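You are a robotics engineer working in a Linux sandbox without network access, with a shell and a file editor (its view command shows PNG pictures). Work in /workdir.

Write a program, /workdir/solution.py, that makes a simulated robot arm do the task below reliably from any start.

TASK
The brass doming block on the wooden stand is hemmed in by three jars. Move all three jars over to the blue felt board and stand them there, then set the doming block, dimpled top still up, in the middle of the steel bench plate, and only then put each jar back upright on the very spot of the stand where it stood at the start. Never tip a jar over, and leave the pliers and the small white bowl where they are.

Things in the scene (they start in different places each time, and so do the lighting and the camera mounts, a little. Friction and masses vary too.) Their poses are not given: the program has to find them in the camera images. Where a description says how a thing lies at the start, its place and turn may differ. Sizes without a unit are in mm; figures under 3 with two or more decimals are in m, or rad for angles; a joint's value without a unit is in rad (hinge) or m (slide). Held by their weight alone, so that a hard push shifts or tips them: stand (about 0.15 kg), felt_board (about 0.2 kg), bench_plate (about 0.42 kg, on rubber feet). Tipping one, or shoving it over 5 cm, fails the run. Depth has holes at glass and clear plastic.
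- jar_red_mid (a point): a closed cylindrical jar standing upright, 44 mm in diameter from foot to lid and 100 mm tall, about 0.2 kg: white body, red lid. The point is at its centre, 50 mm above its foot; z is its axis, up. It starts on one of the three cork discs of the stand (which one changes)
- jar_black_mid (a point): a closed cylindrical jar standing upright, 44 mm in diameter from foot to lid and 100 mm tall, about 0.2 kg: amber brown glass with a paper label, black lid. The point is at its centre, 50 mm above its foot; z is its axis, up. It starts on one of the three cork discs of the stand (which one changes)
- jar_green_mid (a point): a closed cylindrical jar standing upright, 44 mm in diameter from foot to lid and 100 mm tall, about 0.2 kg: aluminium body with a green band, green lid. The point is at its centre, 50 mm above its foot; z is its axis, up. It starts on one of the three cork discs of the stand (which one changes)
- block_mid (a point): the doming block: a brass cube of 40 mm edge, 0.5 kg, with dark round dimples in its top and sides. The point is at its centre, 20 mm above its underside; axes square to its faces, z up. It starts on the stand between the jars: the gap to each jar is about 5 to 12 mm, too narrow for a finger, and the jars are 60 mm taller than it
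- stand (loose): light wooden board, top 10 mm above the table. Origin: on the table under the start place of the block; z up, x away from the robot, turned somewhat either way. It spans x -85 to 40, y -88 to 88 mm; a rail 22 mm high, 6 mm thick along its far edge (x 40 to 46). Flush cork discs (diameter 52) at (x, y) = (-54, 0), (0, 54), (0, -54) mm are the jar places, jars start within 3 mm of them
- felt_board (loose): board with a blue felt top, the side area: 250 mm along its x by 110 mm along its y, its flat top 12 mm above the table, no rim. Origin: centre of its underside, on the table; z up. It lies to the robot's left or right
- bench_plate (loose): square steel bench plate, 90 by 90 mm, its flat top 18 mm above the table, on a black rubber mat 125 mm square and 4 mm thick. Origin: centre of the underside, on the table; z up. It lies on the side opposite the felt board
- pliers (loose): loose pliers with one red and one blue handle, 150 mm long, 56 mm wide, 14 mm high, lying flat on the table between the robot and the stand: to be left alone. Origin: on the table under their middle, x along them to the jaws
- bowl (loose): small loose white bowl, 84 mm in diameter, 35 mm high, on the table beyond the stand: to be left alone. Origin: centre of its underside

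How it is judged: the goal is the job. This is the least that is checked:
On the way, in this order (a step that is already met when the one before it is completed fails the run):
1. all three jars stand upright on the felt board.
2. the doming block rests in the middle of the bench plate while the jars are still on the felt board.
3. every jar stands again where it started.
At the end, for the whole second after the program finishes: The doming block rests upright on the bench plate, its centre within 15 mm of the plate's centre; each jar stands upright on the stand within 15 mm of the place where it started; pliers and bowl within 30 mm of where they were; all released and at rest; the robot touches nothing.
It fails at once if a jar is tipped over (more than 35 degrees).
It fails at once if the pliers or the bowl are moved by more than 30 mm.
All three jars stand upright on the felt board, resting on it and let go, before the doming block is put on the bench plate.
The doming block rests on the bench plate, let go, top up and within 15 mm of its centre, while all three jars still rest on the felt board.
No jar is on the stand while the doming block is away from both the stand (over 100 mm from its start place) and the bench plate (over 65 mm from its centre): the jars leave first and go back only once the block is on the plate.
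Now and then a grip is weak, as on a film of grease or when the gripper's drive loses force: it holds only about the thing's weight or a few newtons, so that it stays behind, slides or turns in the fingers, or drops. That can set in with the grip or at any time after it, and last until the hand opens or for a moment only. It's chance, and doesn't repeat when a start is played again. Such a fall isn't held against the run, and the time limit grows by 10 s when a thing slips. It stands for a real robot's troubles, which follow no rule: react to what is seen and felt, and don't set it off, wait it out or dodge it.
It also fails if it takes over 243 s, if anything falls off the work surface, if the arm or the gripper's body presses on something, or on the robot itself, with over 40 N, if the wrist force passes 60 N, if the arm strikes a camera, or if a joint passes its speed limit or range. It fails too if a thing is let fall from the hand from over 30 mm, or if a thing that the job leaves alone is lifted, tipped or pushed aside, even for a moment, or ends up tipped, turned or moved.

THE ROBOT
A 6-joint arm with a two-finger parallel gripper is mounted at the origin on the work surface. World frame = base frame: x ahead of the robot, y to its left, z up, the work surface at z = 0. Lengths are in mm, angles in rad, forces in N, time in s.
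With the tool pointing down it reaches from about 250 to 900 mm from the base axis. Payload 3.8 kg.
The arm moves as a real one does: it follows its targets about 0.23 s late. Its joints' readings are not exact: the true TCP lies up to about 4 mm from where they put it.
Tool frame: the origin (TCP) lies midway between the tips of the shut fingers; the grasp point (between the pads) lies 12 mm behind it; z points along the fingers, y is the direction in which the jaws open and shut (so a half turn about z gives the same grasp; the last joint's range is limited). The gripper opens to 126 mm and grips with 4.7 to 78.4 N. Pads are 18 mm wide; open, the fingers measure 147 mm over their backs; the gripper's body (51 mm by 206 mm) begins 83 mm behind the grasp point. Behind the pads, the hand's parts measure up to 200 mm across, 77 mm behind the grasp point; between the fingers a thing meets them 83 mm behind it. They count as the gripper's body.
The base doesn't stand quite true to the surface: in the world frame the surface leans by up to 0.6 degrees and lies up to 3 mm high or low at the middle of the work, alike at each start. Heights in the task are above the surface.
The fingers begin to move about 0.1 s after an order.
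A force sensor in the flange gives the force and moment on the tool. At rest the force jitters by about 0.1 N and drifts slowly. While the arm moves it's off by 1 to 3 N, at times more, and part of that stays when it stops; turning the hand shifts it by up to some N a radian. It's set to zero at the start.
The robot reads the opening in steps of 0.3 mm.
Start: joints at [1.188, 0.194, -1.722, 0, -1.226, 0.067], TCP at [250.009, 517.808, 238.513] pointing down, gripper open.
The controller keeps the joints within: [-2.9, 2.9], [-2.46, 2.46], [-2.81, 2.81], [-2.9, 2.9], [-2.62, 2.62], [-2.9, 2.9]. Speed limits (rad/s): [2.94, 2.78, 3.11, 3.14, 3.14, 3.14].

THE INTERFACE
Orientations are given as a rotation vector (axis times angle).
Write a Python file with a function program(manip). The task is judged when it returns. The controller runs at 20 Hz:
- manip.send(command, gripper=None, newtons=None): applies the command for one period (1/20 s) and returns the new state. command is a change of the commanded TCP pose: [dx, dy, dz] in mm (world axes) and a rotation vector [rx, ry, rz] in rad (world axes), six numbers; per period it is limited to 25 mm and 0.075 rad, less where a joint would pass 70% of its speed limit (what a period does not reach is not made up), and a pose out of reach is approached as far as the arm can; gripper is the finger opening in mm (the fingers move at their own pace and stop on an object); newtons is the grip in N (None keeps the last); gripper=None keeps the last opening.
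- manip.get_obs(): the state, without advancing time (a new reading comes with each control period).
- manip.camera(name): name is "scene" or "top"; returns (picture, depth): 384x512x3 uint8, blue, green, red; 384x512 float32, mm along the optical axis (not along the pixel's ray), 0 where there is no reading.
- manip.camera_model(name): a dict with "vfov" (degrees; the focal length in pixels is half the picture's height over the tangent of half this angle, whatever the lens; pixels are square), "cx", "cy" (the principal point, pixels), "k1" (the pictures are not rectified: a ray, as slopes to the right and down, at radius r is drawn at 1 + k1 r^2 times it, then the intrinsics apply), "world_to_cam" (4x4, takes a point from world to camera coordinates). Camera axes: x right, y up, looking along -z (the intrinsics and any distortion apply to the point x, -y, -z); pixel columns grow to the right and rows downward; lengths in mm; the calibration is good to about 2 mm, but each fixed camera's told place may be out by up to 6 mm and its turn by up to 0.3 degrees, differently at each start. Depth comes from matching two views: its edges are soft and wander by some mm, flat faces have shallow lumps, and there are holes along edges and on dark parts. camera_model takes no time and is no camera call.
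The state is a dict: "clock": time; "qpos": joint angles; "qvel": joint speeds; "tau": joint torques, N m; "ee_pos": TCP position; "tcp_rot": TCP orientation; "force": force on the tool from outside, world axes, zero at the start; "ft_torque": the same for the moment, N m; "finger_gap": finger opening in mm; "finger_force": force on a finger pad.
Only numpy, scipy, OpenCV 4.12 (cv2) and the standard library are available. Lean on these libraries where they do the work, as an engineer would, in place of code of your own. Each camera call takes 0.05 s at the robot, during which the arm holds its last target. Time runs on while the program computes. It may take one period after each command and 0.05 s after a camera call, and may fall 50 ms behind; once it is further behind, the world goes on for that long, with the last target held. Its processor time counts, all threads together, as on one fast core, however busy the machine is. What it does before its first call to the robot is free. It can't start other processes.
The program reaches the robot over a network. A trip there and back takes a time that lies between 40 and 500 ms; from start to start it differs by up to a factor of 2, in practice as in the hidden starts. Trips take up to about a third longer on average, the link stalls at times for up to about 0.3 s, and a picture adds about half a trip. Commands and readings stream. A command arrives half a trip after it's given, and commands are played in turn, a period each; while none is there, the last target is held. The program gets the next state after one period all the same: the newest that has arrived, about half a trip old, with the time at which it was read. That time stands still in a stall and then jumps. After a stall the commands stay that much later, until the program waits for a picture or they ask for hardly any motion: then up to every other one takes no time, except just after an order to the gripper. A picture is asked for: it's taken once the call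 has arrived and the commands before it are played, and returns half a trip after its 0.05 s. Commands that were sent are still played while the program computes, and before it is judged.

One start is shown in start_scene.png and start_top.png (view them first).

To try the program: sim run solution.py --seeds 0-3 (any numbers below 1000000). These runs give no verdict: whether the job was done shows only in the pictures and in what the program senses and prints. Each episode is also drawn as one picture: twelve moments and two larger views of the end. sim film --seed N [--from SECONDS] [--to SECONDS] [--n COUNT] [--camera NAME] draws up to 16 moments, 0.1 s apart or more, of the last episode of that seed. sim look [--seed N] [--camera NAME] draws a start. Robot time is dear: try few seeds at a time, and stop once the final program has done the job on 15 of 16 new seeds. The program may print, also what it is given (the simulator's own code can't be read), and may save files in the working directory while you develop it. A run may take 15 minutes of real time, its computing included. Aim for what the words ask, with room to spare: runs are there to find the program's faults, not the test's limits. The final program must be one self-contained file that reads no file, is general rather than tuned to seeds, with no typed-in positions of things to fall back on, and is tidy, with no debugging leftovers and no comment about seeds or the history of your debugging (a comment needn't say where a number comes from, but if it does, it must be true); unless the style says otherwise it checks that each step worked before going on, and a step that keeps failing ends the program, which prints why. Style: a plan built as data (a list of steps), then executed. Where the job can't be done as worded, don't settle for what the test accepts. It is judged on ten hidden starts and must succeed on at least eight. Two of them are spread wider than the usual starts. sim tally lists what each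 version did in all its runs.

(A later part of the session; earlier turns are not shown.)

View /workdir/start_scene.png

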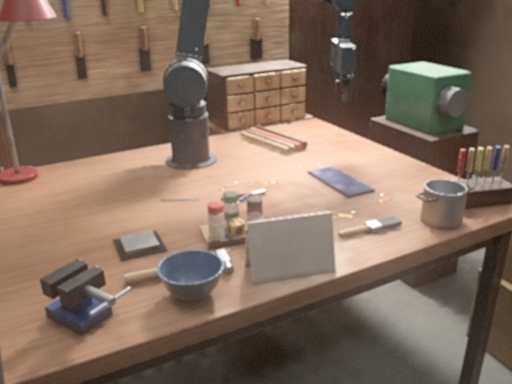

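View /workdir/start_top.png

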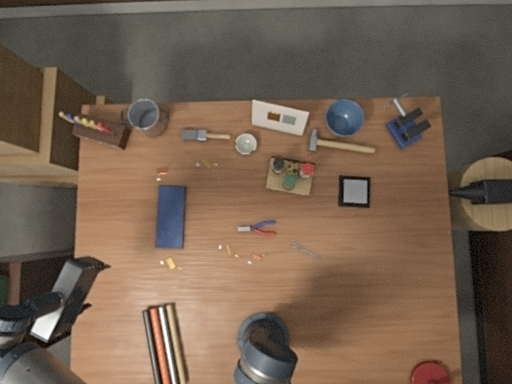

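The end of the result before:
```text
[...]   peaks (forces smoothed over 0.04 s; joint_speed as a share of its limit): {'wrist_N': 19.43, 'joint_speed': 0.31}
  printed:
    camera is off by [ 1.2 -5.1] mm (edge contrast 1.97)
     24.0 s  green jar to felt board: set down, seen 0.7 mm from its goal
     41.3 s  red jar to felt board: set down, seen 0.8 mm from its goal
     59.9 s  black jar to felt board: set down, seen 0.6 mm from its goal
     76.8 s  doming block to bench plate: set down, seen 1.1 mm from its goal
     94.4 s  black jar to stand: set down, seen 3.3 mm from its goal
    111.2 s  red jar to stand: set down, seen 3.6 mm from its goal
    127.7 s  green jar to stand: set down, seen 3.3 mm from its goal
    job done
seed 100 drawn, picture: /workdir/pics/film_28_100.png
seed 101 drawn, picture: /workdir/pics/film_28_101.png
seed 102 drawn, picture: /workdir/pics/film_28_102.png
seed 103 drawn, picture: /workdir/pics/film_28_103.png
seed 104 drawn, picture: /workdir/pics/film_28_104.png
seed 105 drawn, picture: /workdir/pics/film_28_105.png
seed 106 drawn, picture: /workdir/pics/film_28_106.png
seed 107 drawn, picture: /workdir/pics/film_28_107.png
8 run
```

```bash
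cd /workdir; sim run solution.py --seeds 108-115
```

```text
seed 108: ran (116.06 s, 1.33 s of it while the program computed)
  peaks (forces smoothed over 0.04 s; joint_speed as a share of its limit): {'wrist_N': 18.42, 'joint_speed': 0.35}
  printed:
    camera is off by [ 0.9 -3. ] mm (edge contrast 1.91)
     21.9 s  green jar to felt board: set down, seen 1.7 mm from its goal
     36.6 s  red jar to felt board: set down, seen 1.4 mm from its goal
     52.5 s  black jar to felt board: set down, seen 2.4 mm from its goal
     68.8 s  doming block to bench plate: set down, seen 0.7 mm from its goal
     84.0 s  black jar to stand: set down, seen 2.0 mm from its goal
     98.7 s  red jar to stand: set down, seen 2.3 mm from its goal
    113.8 s  green jar to stand: set down, seen 2.0 mm from its goal
    job done
seed 109: ran (129.59 s, 1.47 s of it while the program computed)
  peaks (forces smoothed over 0.04 s; joint_speed as a share of its limit): {'wrist_N': 18.4, 'joint_speed': 0.29}
  printed:
    camera is off by [-2.4 -7.2] mm (edge contrast 1.84)
     23.4 s  black jar to felt board: set down, seen 1.9 mm from its goal
     39.5 s  red jar to felt board: set down, seen 1.4 mm from its goal
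     56.6 s  green jar to felt board: set down, seen 1.6 mm from its goal
     76.8 s  doming block to bench plate: set down, seen 2.2 mm from its goal
     93.9 s  green jar to stand: set down, seen 2.7 mm from its goal
    110.2 s  red jar to stand: set down, seen 0.8 mm from its goal
    127.1 s  black jar to stand: set down, seen 3.4 mm from its goal
    job done
seed 110: ran (135.02 s, 1.69 s of it while the program computed)
  peaks (forces smoothed over 0.04 s; joint_speed as a share of its limit): {'wrist_N': 20.82, 'joint_speed': 0.28}
  printed:
    camera is off by [-9.6 -0.6] mm (edge contrast 1.95)
     22.6 s  red jar to felt board: set down, seen 2.2 mm from its goal
     38.8 s  green jar to felt board: set down, seen 3.2 mm from its goal
     56.0 s  black jar to felt board: set down, seen 1.9 mm from its goal
     66.3 s  doming block to bench plate: stayed behind, seen 349.0 mm from its goal
     83.9 s  doming block to bench plate: set down, seen 1.0 mm from its goal
    100.7 s  black jar to stand: set down, seen 3.5 mm from its goal
    116.7 s  green jar to stand: set down, seen 3.1 mm from its goal
    132.8 s  red jar to stand: set down, seen 4.0 mm from its goal
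    job done
seed 111: ran (124.79 s, 1.55 s of it while the program computed)
  peaks (forces smoothed over 0.04 s; joint_speed as a share of its limit): {'wrist_N': 19.85, 'joint_speed': 0.3}
  printed:
    camera is off by [ 1.2 -7.5] mm (edge contrast 1.79)
     22.3 s  red jar to felt board: set down, seen 3.6 mm from its goal
     38.3 s  green jar to felt board: set down, seen 1.7 mm from its goal
     56.0 s  black jar to felt board: set down, seen 1.2 mm from its goal
     74.1 s  doming block to bench plate: set down, seen 3.3 mm from its goal
     91.2 s  black jar to stand: set down, seen 0.5 mm from its goal
    107.1 s  green jar to stand: set down, seen 0.3 mm from its goal
    122.5 s  red jar to stand: set down, seen 1.9 mm from its goal
    job done
seed 112: ran (133.01 s, 1.5 s of it while the program computed)
  peaks (forces smoothed over 0.04 s; joint_speed as a share of its limit): {'wrist_N': 21.76, 'joint_speed': 0.32}
  printed:
    camera is off by [-0.3  4.8] mm (edge contrast 1.78)
     22.2 s  red jar to felt board: set down, seen 1.7 mm from its goal
     37.8 s  green jar to felt board: set down, seen 3.7 mm from its goal
     55.0 s  black jar to felt board: set down, seen 3.1 mm from its goal
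     65.2 s  doming block to bench plate: stayed behind, seen 390.2 mm from its goal
     82.5 s  doming block to bench plate: set down, seen 2.6 mm from its goal
     99.5 s  black jar to stand: set down, seen 2.5 mm from its goal
    115.5 s  green jar to stand: set down, seen 2.0 mm from its goal
    130.8 s  red jar to stand: set down, seen 2.5 mm from its goal
    job done
seed 113: ran (126.89 s, 1.43 s of it while the program computed)
  peaks (forces smoothed over 0.04 s; joint_speed as a share of its limit): {'wrist_N': 18.68, 'joint_speed': 0.29}
  printed:
    camera is off by [5.1 1.2] mm (edge contrast 1.81)
     22.9 s  red jar to felt board: set down, seen 4.4 mm from its goal
     39.2 s  black jar to felt board: set down, seen 3.3 mm from its goal
     56.8 s  green jar to felt board: set down, seen 2.7 mm from its goal
     74.8 s  doming block to bench plate: set down, seen 2.1 mm from its goal
     91.7 s  green jar to stand: set down, seen 1.3 mm from its goal
    107.9 s  black jar to stand: set down, seen 2.3 mm from its goal
    124.7 s  red jar to stand: set down, seen 1.7 mm from its goal
    job done
seed 114: ran (124.35 s, 1.43 s of it while the program computed)
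  peaks (forces smoothed over 0.04 s; joint_speed as a share of its limit): {'wrist_N': 18.34, 'joint_speed': 0.29}
  printed:
    camera is off by [-3.9 -7.2] mm (edge contrast 2.05)
     22.2 s  red jar to felt board: set down, seen 1.8 mm from its goal
     38.3 s  black jar to felt board: set down, seen 2.1 mm from its goal
     55.4 s  green jar to felt board: set down, seen 1.4 mm from its goal
     73.0 s  doming block to bench plate: set down, seen 1.4 mm from its goal
     90.2 s  green jar to stand: set down, seen 0.7 mm from its goal
    106.3 s  black jar to stand: set down, seen 0.7 mm from its goal
    122.1 s  red jar to stand: set down, seen 0.6 mm from its goal
    job done
seed 115: ran (115.96 s, 1.43 s of it while the program computed)
  peaks (forces smoothed over 0.04 s; joint_speed as a share of its limit): {'wrist_N': 18.51, 'joint_speed': 0.29}
  printed:
    camera is off by [-0.9  0.9] mm (edge contrast 1.69)
     21.1 s  red jar to felt board: set down, seen 2.8 mm from its goal
     35.6 s  green jar to felt board: set down, seen 2.8 mm from its goal
     51.1 s  black jar to felt board: set down, seen 2.4 mm from its goal
     69.8 s  doming block to bench plate: set down, seen 2.0 mm from its goal
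     85.0 s  black jar to stand: set down, seen 2.7 mm from its goal
     99.4 s  green jar to stand: set down, seen 2.9 mm from its goal
    113.7 s  red jar to stand: set down, seen 1.3 mm from its goal
    job done
seed 108 drawn, picture: /workdir/pics/film_36_108.png
seed 109 drawn, picture: /workdir/pics/film_36_109.png
seed 110 drawn, picture: /workdir/pics/film_36_110.png
seed 111 drawn, picture: /workdir/pics/film_36_111.png
seed 112 drawn, picture: /workdir/pics/film_36_112.png
seed 113 drawn, picture: /workdir/pics/film_36_113.png
seed 114 drawn, picture: /workdir/pics/film_36_114.png
seed 115 drawn, picture: /workdir/pics/film_36_115.png
8 run
```

```bash
cd /workdir; python3 - <<'E'
import cv2,glob,numpy as np
T=[]
for s in range(100,116):
    I=cv2.imread(glob.glob('pics/film_*_%d.png'%s)[0]); q=cv2.resize(I[810:1010,130:480],None,fx=1.4,fy=1.4,interpolation=cv2.INTER_CUBIC); cv2.putText(q,str(s),(4,18),0,.6,(0,255,255),2); T.append(q)
cv2.imwrite('a.png',np.vstack([np.hstack(T[i:i+4]) for i in range(0,16,4)]))
E
sim film --seed 110 --from 60.5 --to 64 --n 8 --camera scene; sim tally; grep -n -i -E 'mark|seed|debug' solution.py; awk 'length>100' solution.py
```

View /workdir/a.png

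View /workdir/pics/part_3_110.png

```text
picture: /workdir/pics/part_3_110.png
version 1, cap.py: 6 runs, on seeds 0-5; peak wrist force 0 N, highest fall 0 mm, largest shift of a thing to be left alone 0 mm
version 2, cap2.py: 1 runs, on seeds 1; peak wrist force 1 N, highest fall 0 mm, largest shift of a thing to be left alone 0 mm
version 3, cap3.py: 3 runs, on seeds 6-8; peak wrist force 42 N, highest fall 0 mm, largest shift of a thing to be left alone 14 mm
version 4, dev.py: 2 runs, on seeds 0-1; peak wrist force 25 N, highest fall 0 mm, largest shift of a thing to be left alone 7 mm
version 5, dev.py: 4 runs, on seeds 2-5; peak wrist force 62 N, highest fall 0 mm, largest shift of a thing to be left alone 499 mm
version 6, dev.py: 1 runs, on seeds 2; peak wrist force 18 N, highest fall 0 mm, largest shift of a thing to be left alone 4 mm
version 7, devi.py: 3 runs, on seeds 6-8; peak wrist force 37 N, highest fall 25 mm, largest shift of a thing to be left alone 308 mm
version 8, solution.py as it stands: 16 runs, on seeds 100-115; peak wrist force 22 N, highest fall 0 mm, largest shift of a thing to be left alone 4 mm
```

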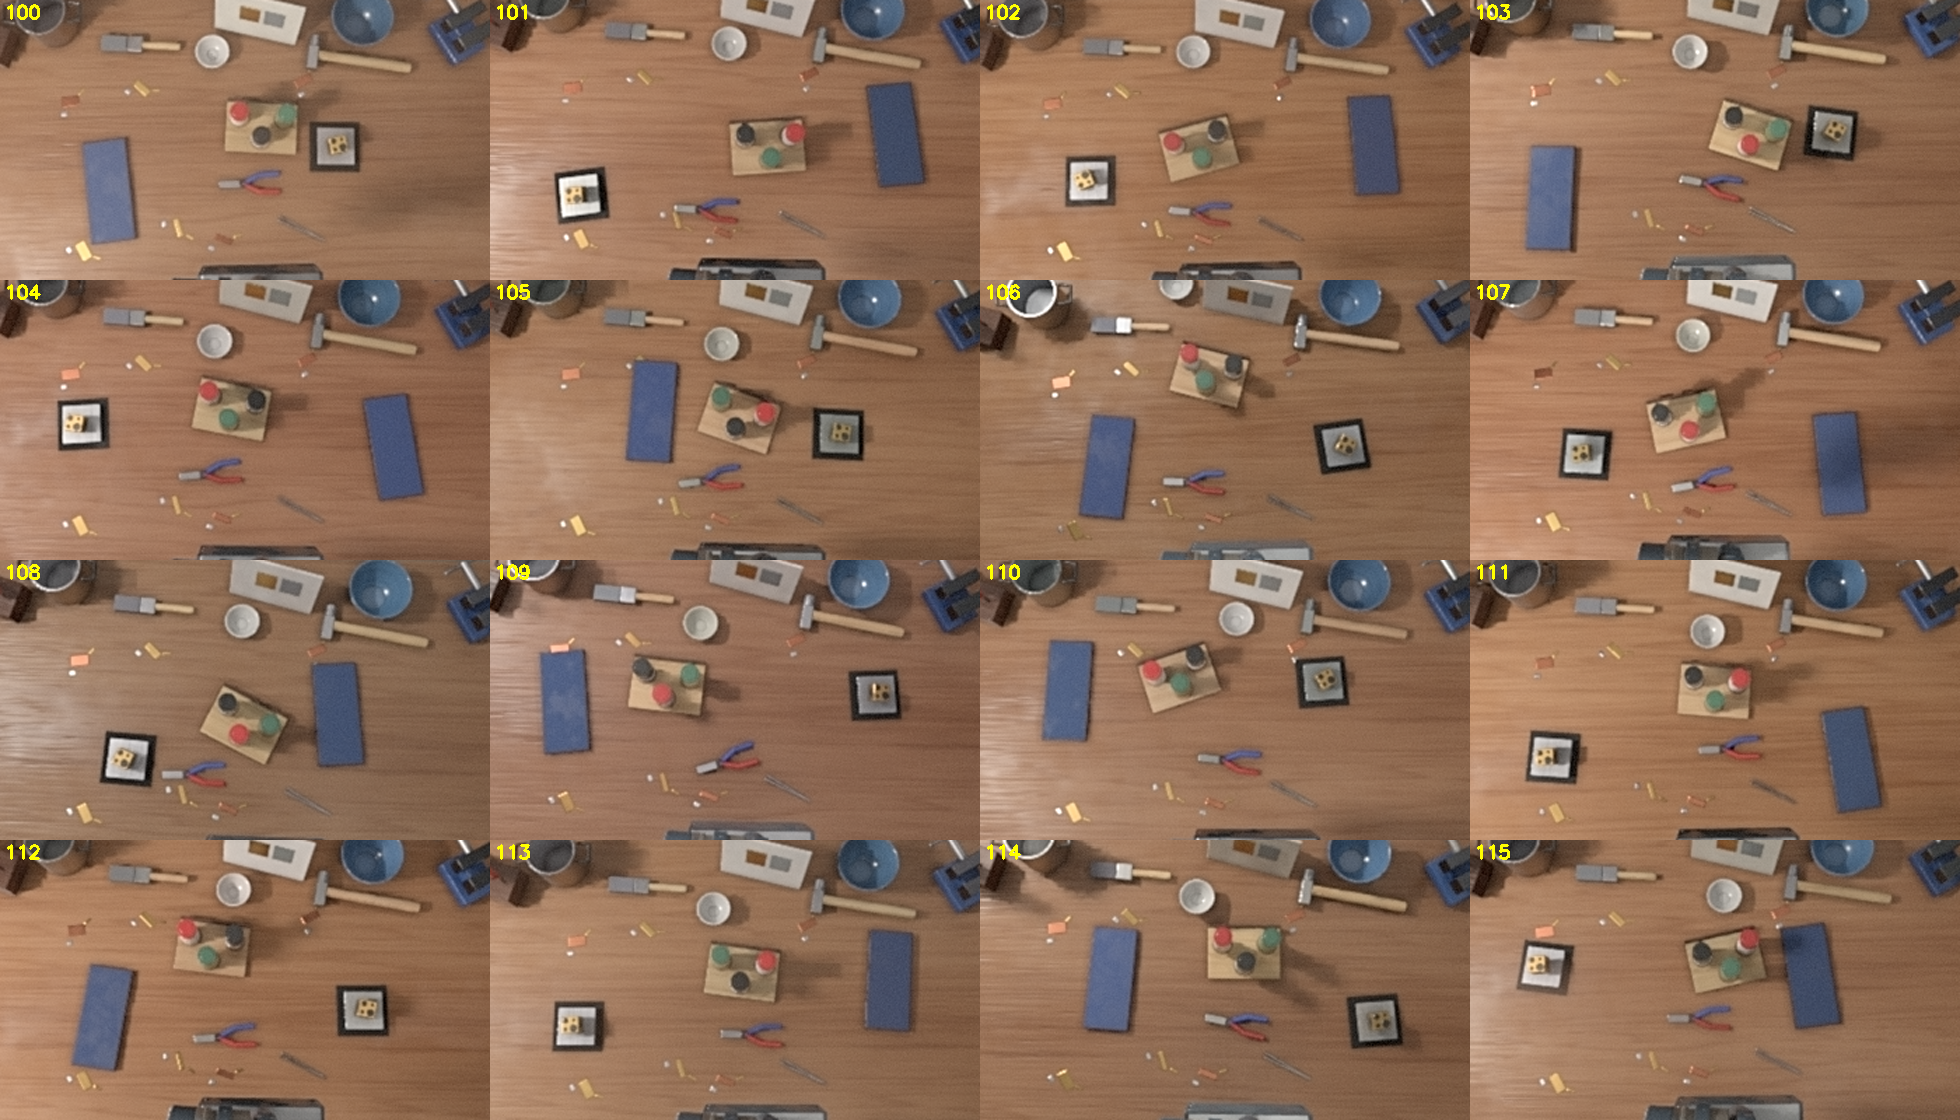

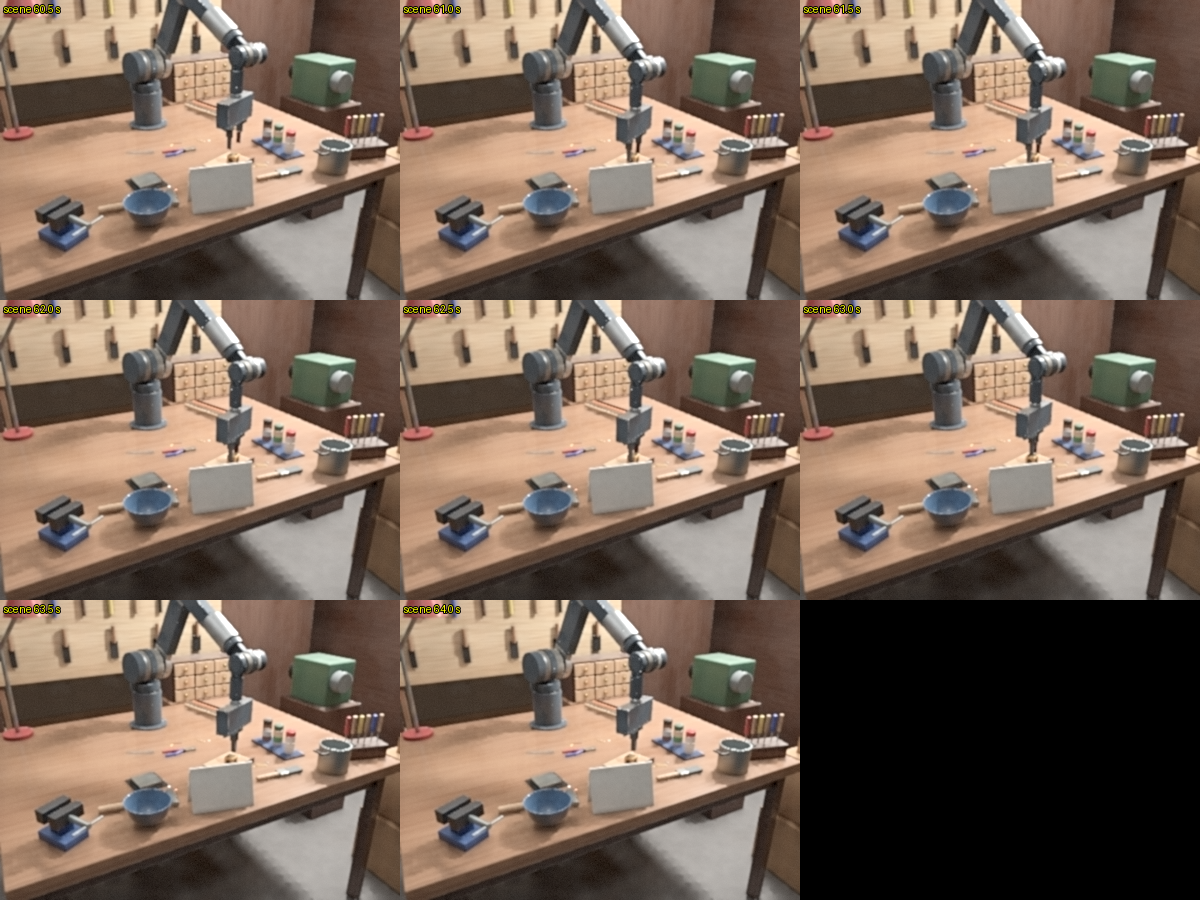

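```bash
cd /workdir; for s in $(seq 100 115); do sim look --seed $s --camera top; done > looks.txt; head -2 looks.txt; python3 - <<'E'
import cv2,glob,re,numpy as np
F=re.findall(r'/\S+png',open('looks.txt').read()); T=[]
for s,f in zip(range(100,116),F):
    E=cv2.imread(glob.glob('pics/film_*_%d.png'%s)[0])[675:1125,:600]; S=cv2.imread(f); sh=S.shape
    S=cv2.resize(S,(600,450),interpolation=cv2.INTER_AREA if sh[1]>600 else cv2.INTER_LINEAR)
    g=lambda I:(lambda L:cv2.GaussianBlur(L,(0,0),.8)-cv2.GaussianBlur(L,(0,0),4))(np.log(I.astype(np.float32)+10))
    d=np.abs(g(E)-g(S)).max(-1)*700; q=np.clip(S*0.45+d[...,None]*np.array([0,1,1]),0,255).astype(np.uint8)[135:335,130:480]
    q=cv2.resize(q,None,fx=1.4,fy=1.4); cv2.putText(q,str(s),(4,18),0,.6,(255,255,255),2); T.append(q)
print(sh); cv2.imwrite('a.png',np.vstack([np.hstack(T[i:i+4]) for i in range(0,16,4)]))
E
```

View /workdir/a.png

```text
picture: /workdir/pics/look_1.png
picture: /workdir/pics/look_2.png
(384, 512, 3)
```

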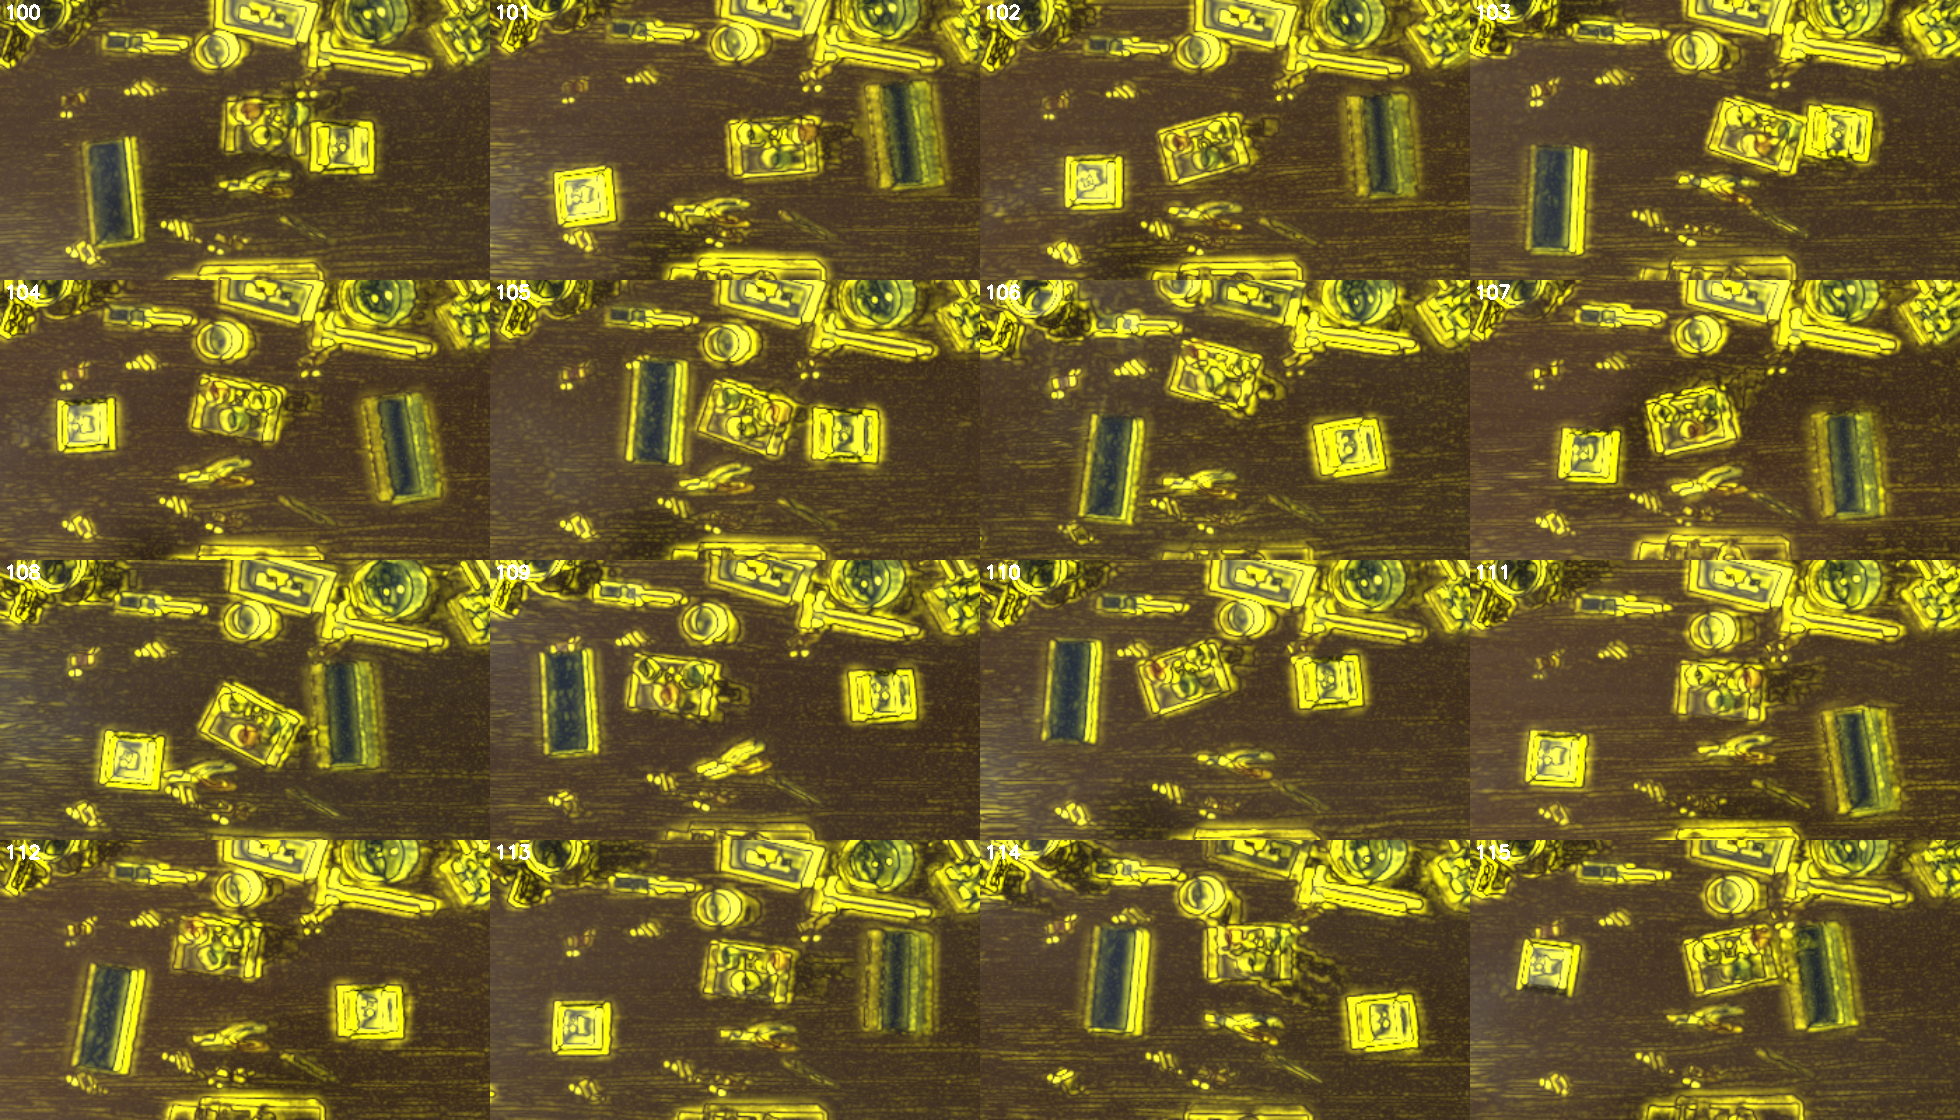

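```bash
cd /workdir; python3 - <<'E'
import cv2,glob,re,numpy as np
F=re.findall(r'/\S+png',open('looks.txt').read()); T=[]
for s,f in zip(range(100,116),F):
    E=cv2.imread(glob.glob('pics/film_*_%d.png'%s)[0])[675:1125,:600]; S=cv2.resize(cv2.imread(f),(600,450))
    g=lambda I:(lambda L:cv2.GaussianBlur(L,(0,0),1.2)-cv2.GaussianBlur(L,(0,0),4))(np.log(I.astype(np.float32)+10))
    c=np.s_[120:325,110:500]; a,b=g(S)[c],g(E)[c]; W=np.eye(3,dtype=np.float32); W[0,2]=-7
    for k in (15,3): _,W=cv2.findTransformECC(a.mean(-1),b.mean(-1),W,cv2.MOTION_HOMOGRAPHY,(3,200,1e-6),None,k)
    b=cv2.warpPerspective(b,W,a.shape[1::-1],flags=cv2.INTER_LINEAR|cv2.WARP_INVERSE_MAP)
    d=np.abs(a-b).max(-1)*600; q=np.clip(S[c]*0.6+d[...,None]*np.array([0,1,1]),0,255).astype(np.uint8)
    q=cv2.resize(q,None,fx=1.25,fy=1.25); cv2.putText(q,str(s),(4,18),0,.6,(255,255,255),2); T.append(q)
cv2.imwrite('a.png',np.vstack([np.hstack(T[i:i+4]) for i in range(0,16,4)]))
E
```

View /workdir/a.png

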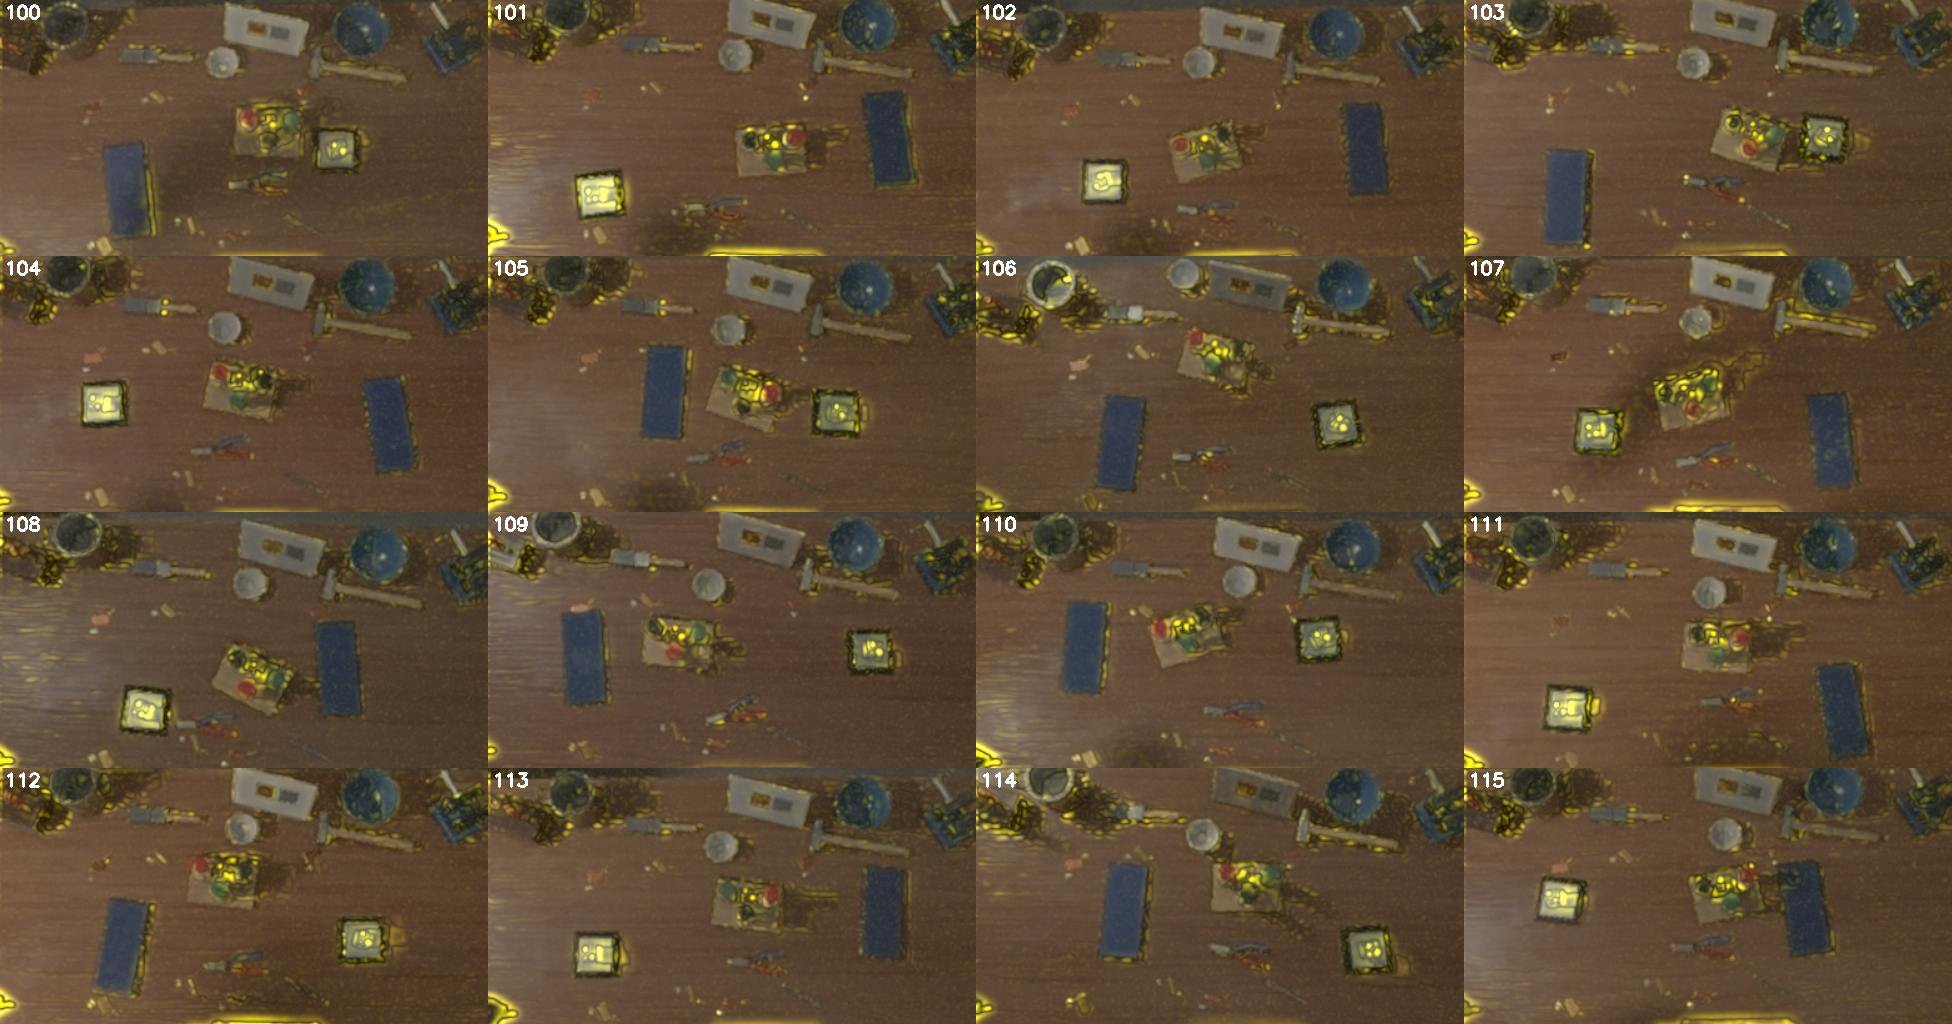

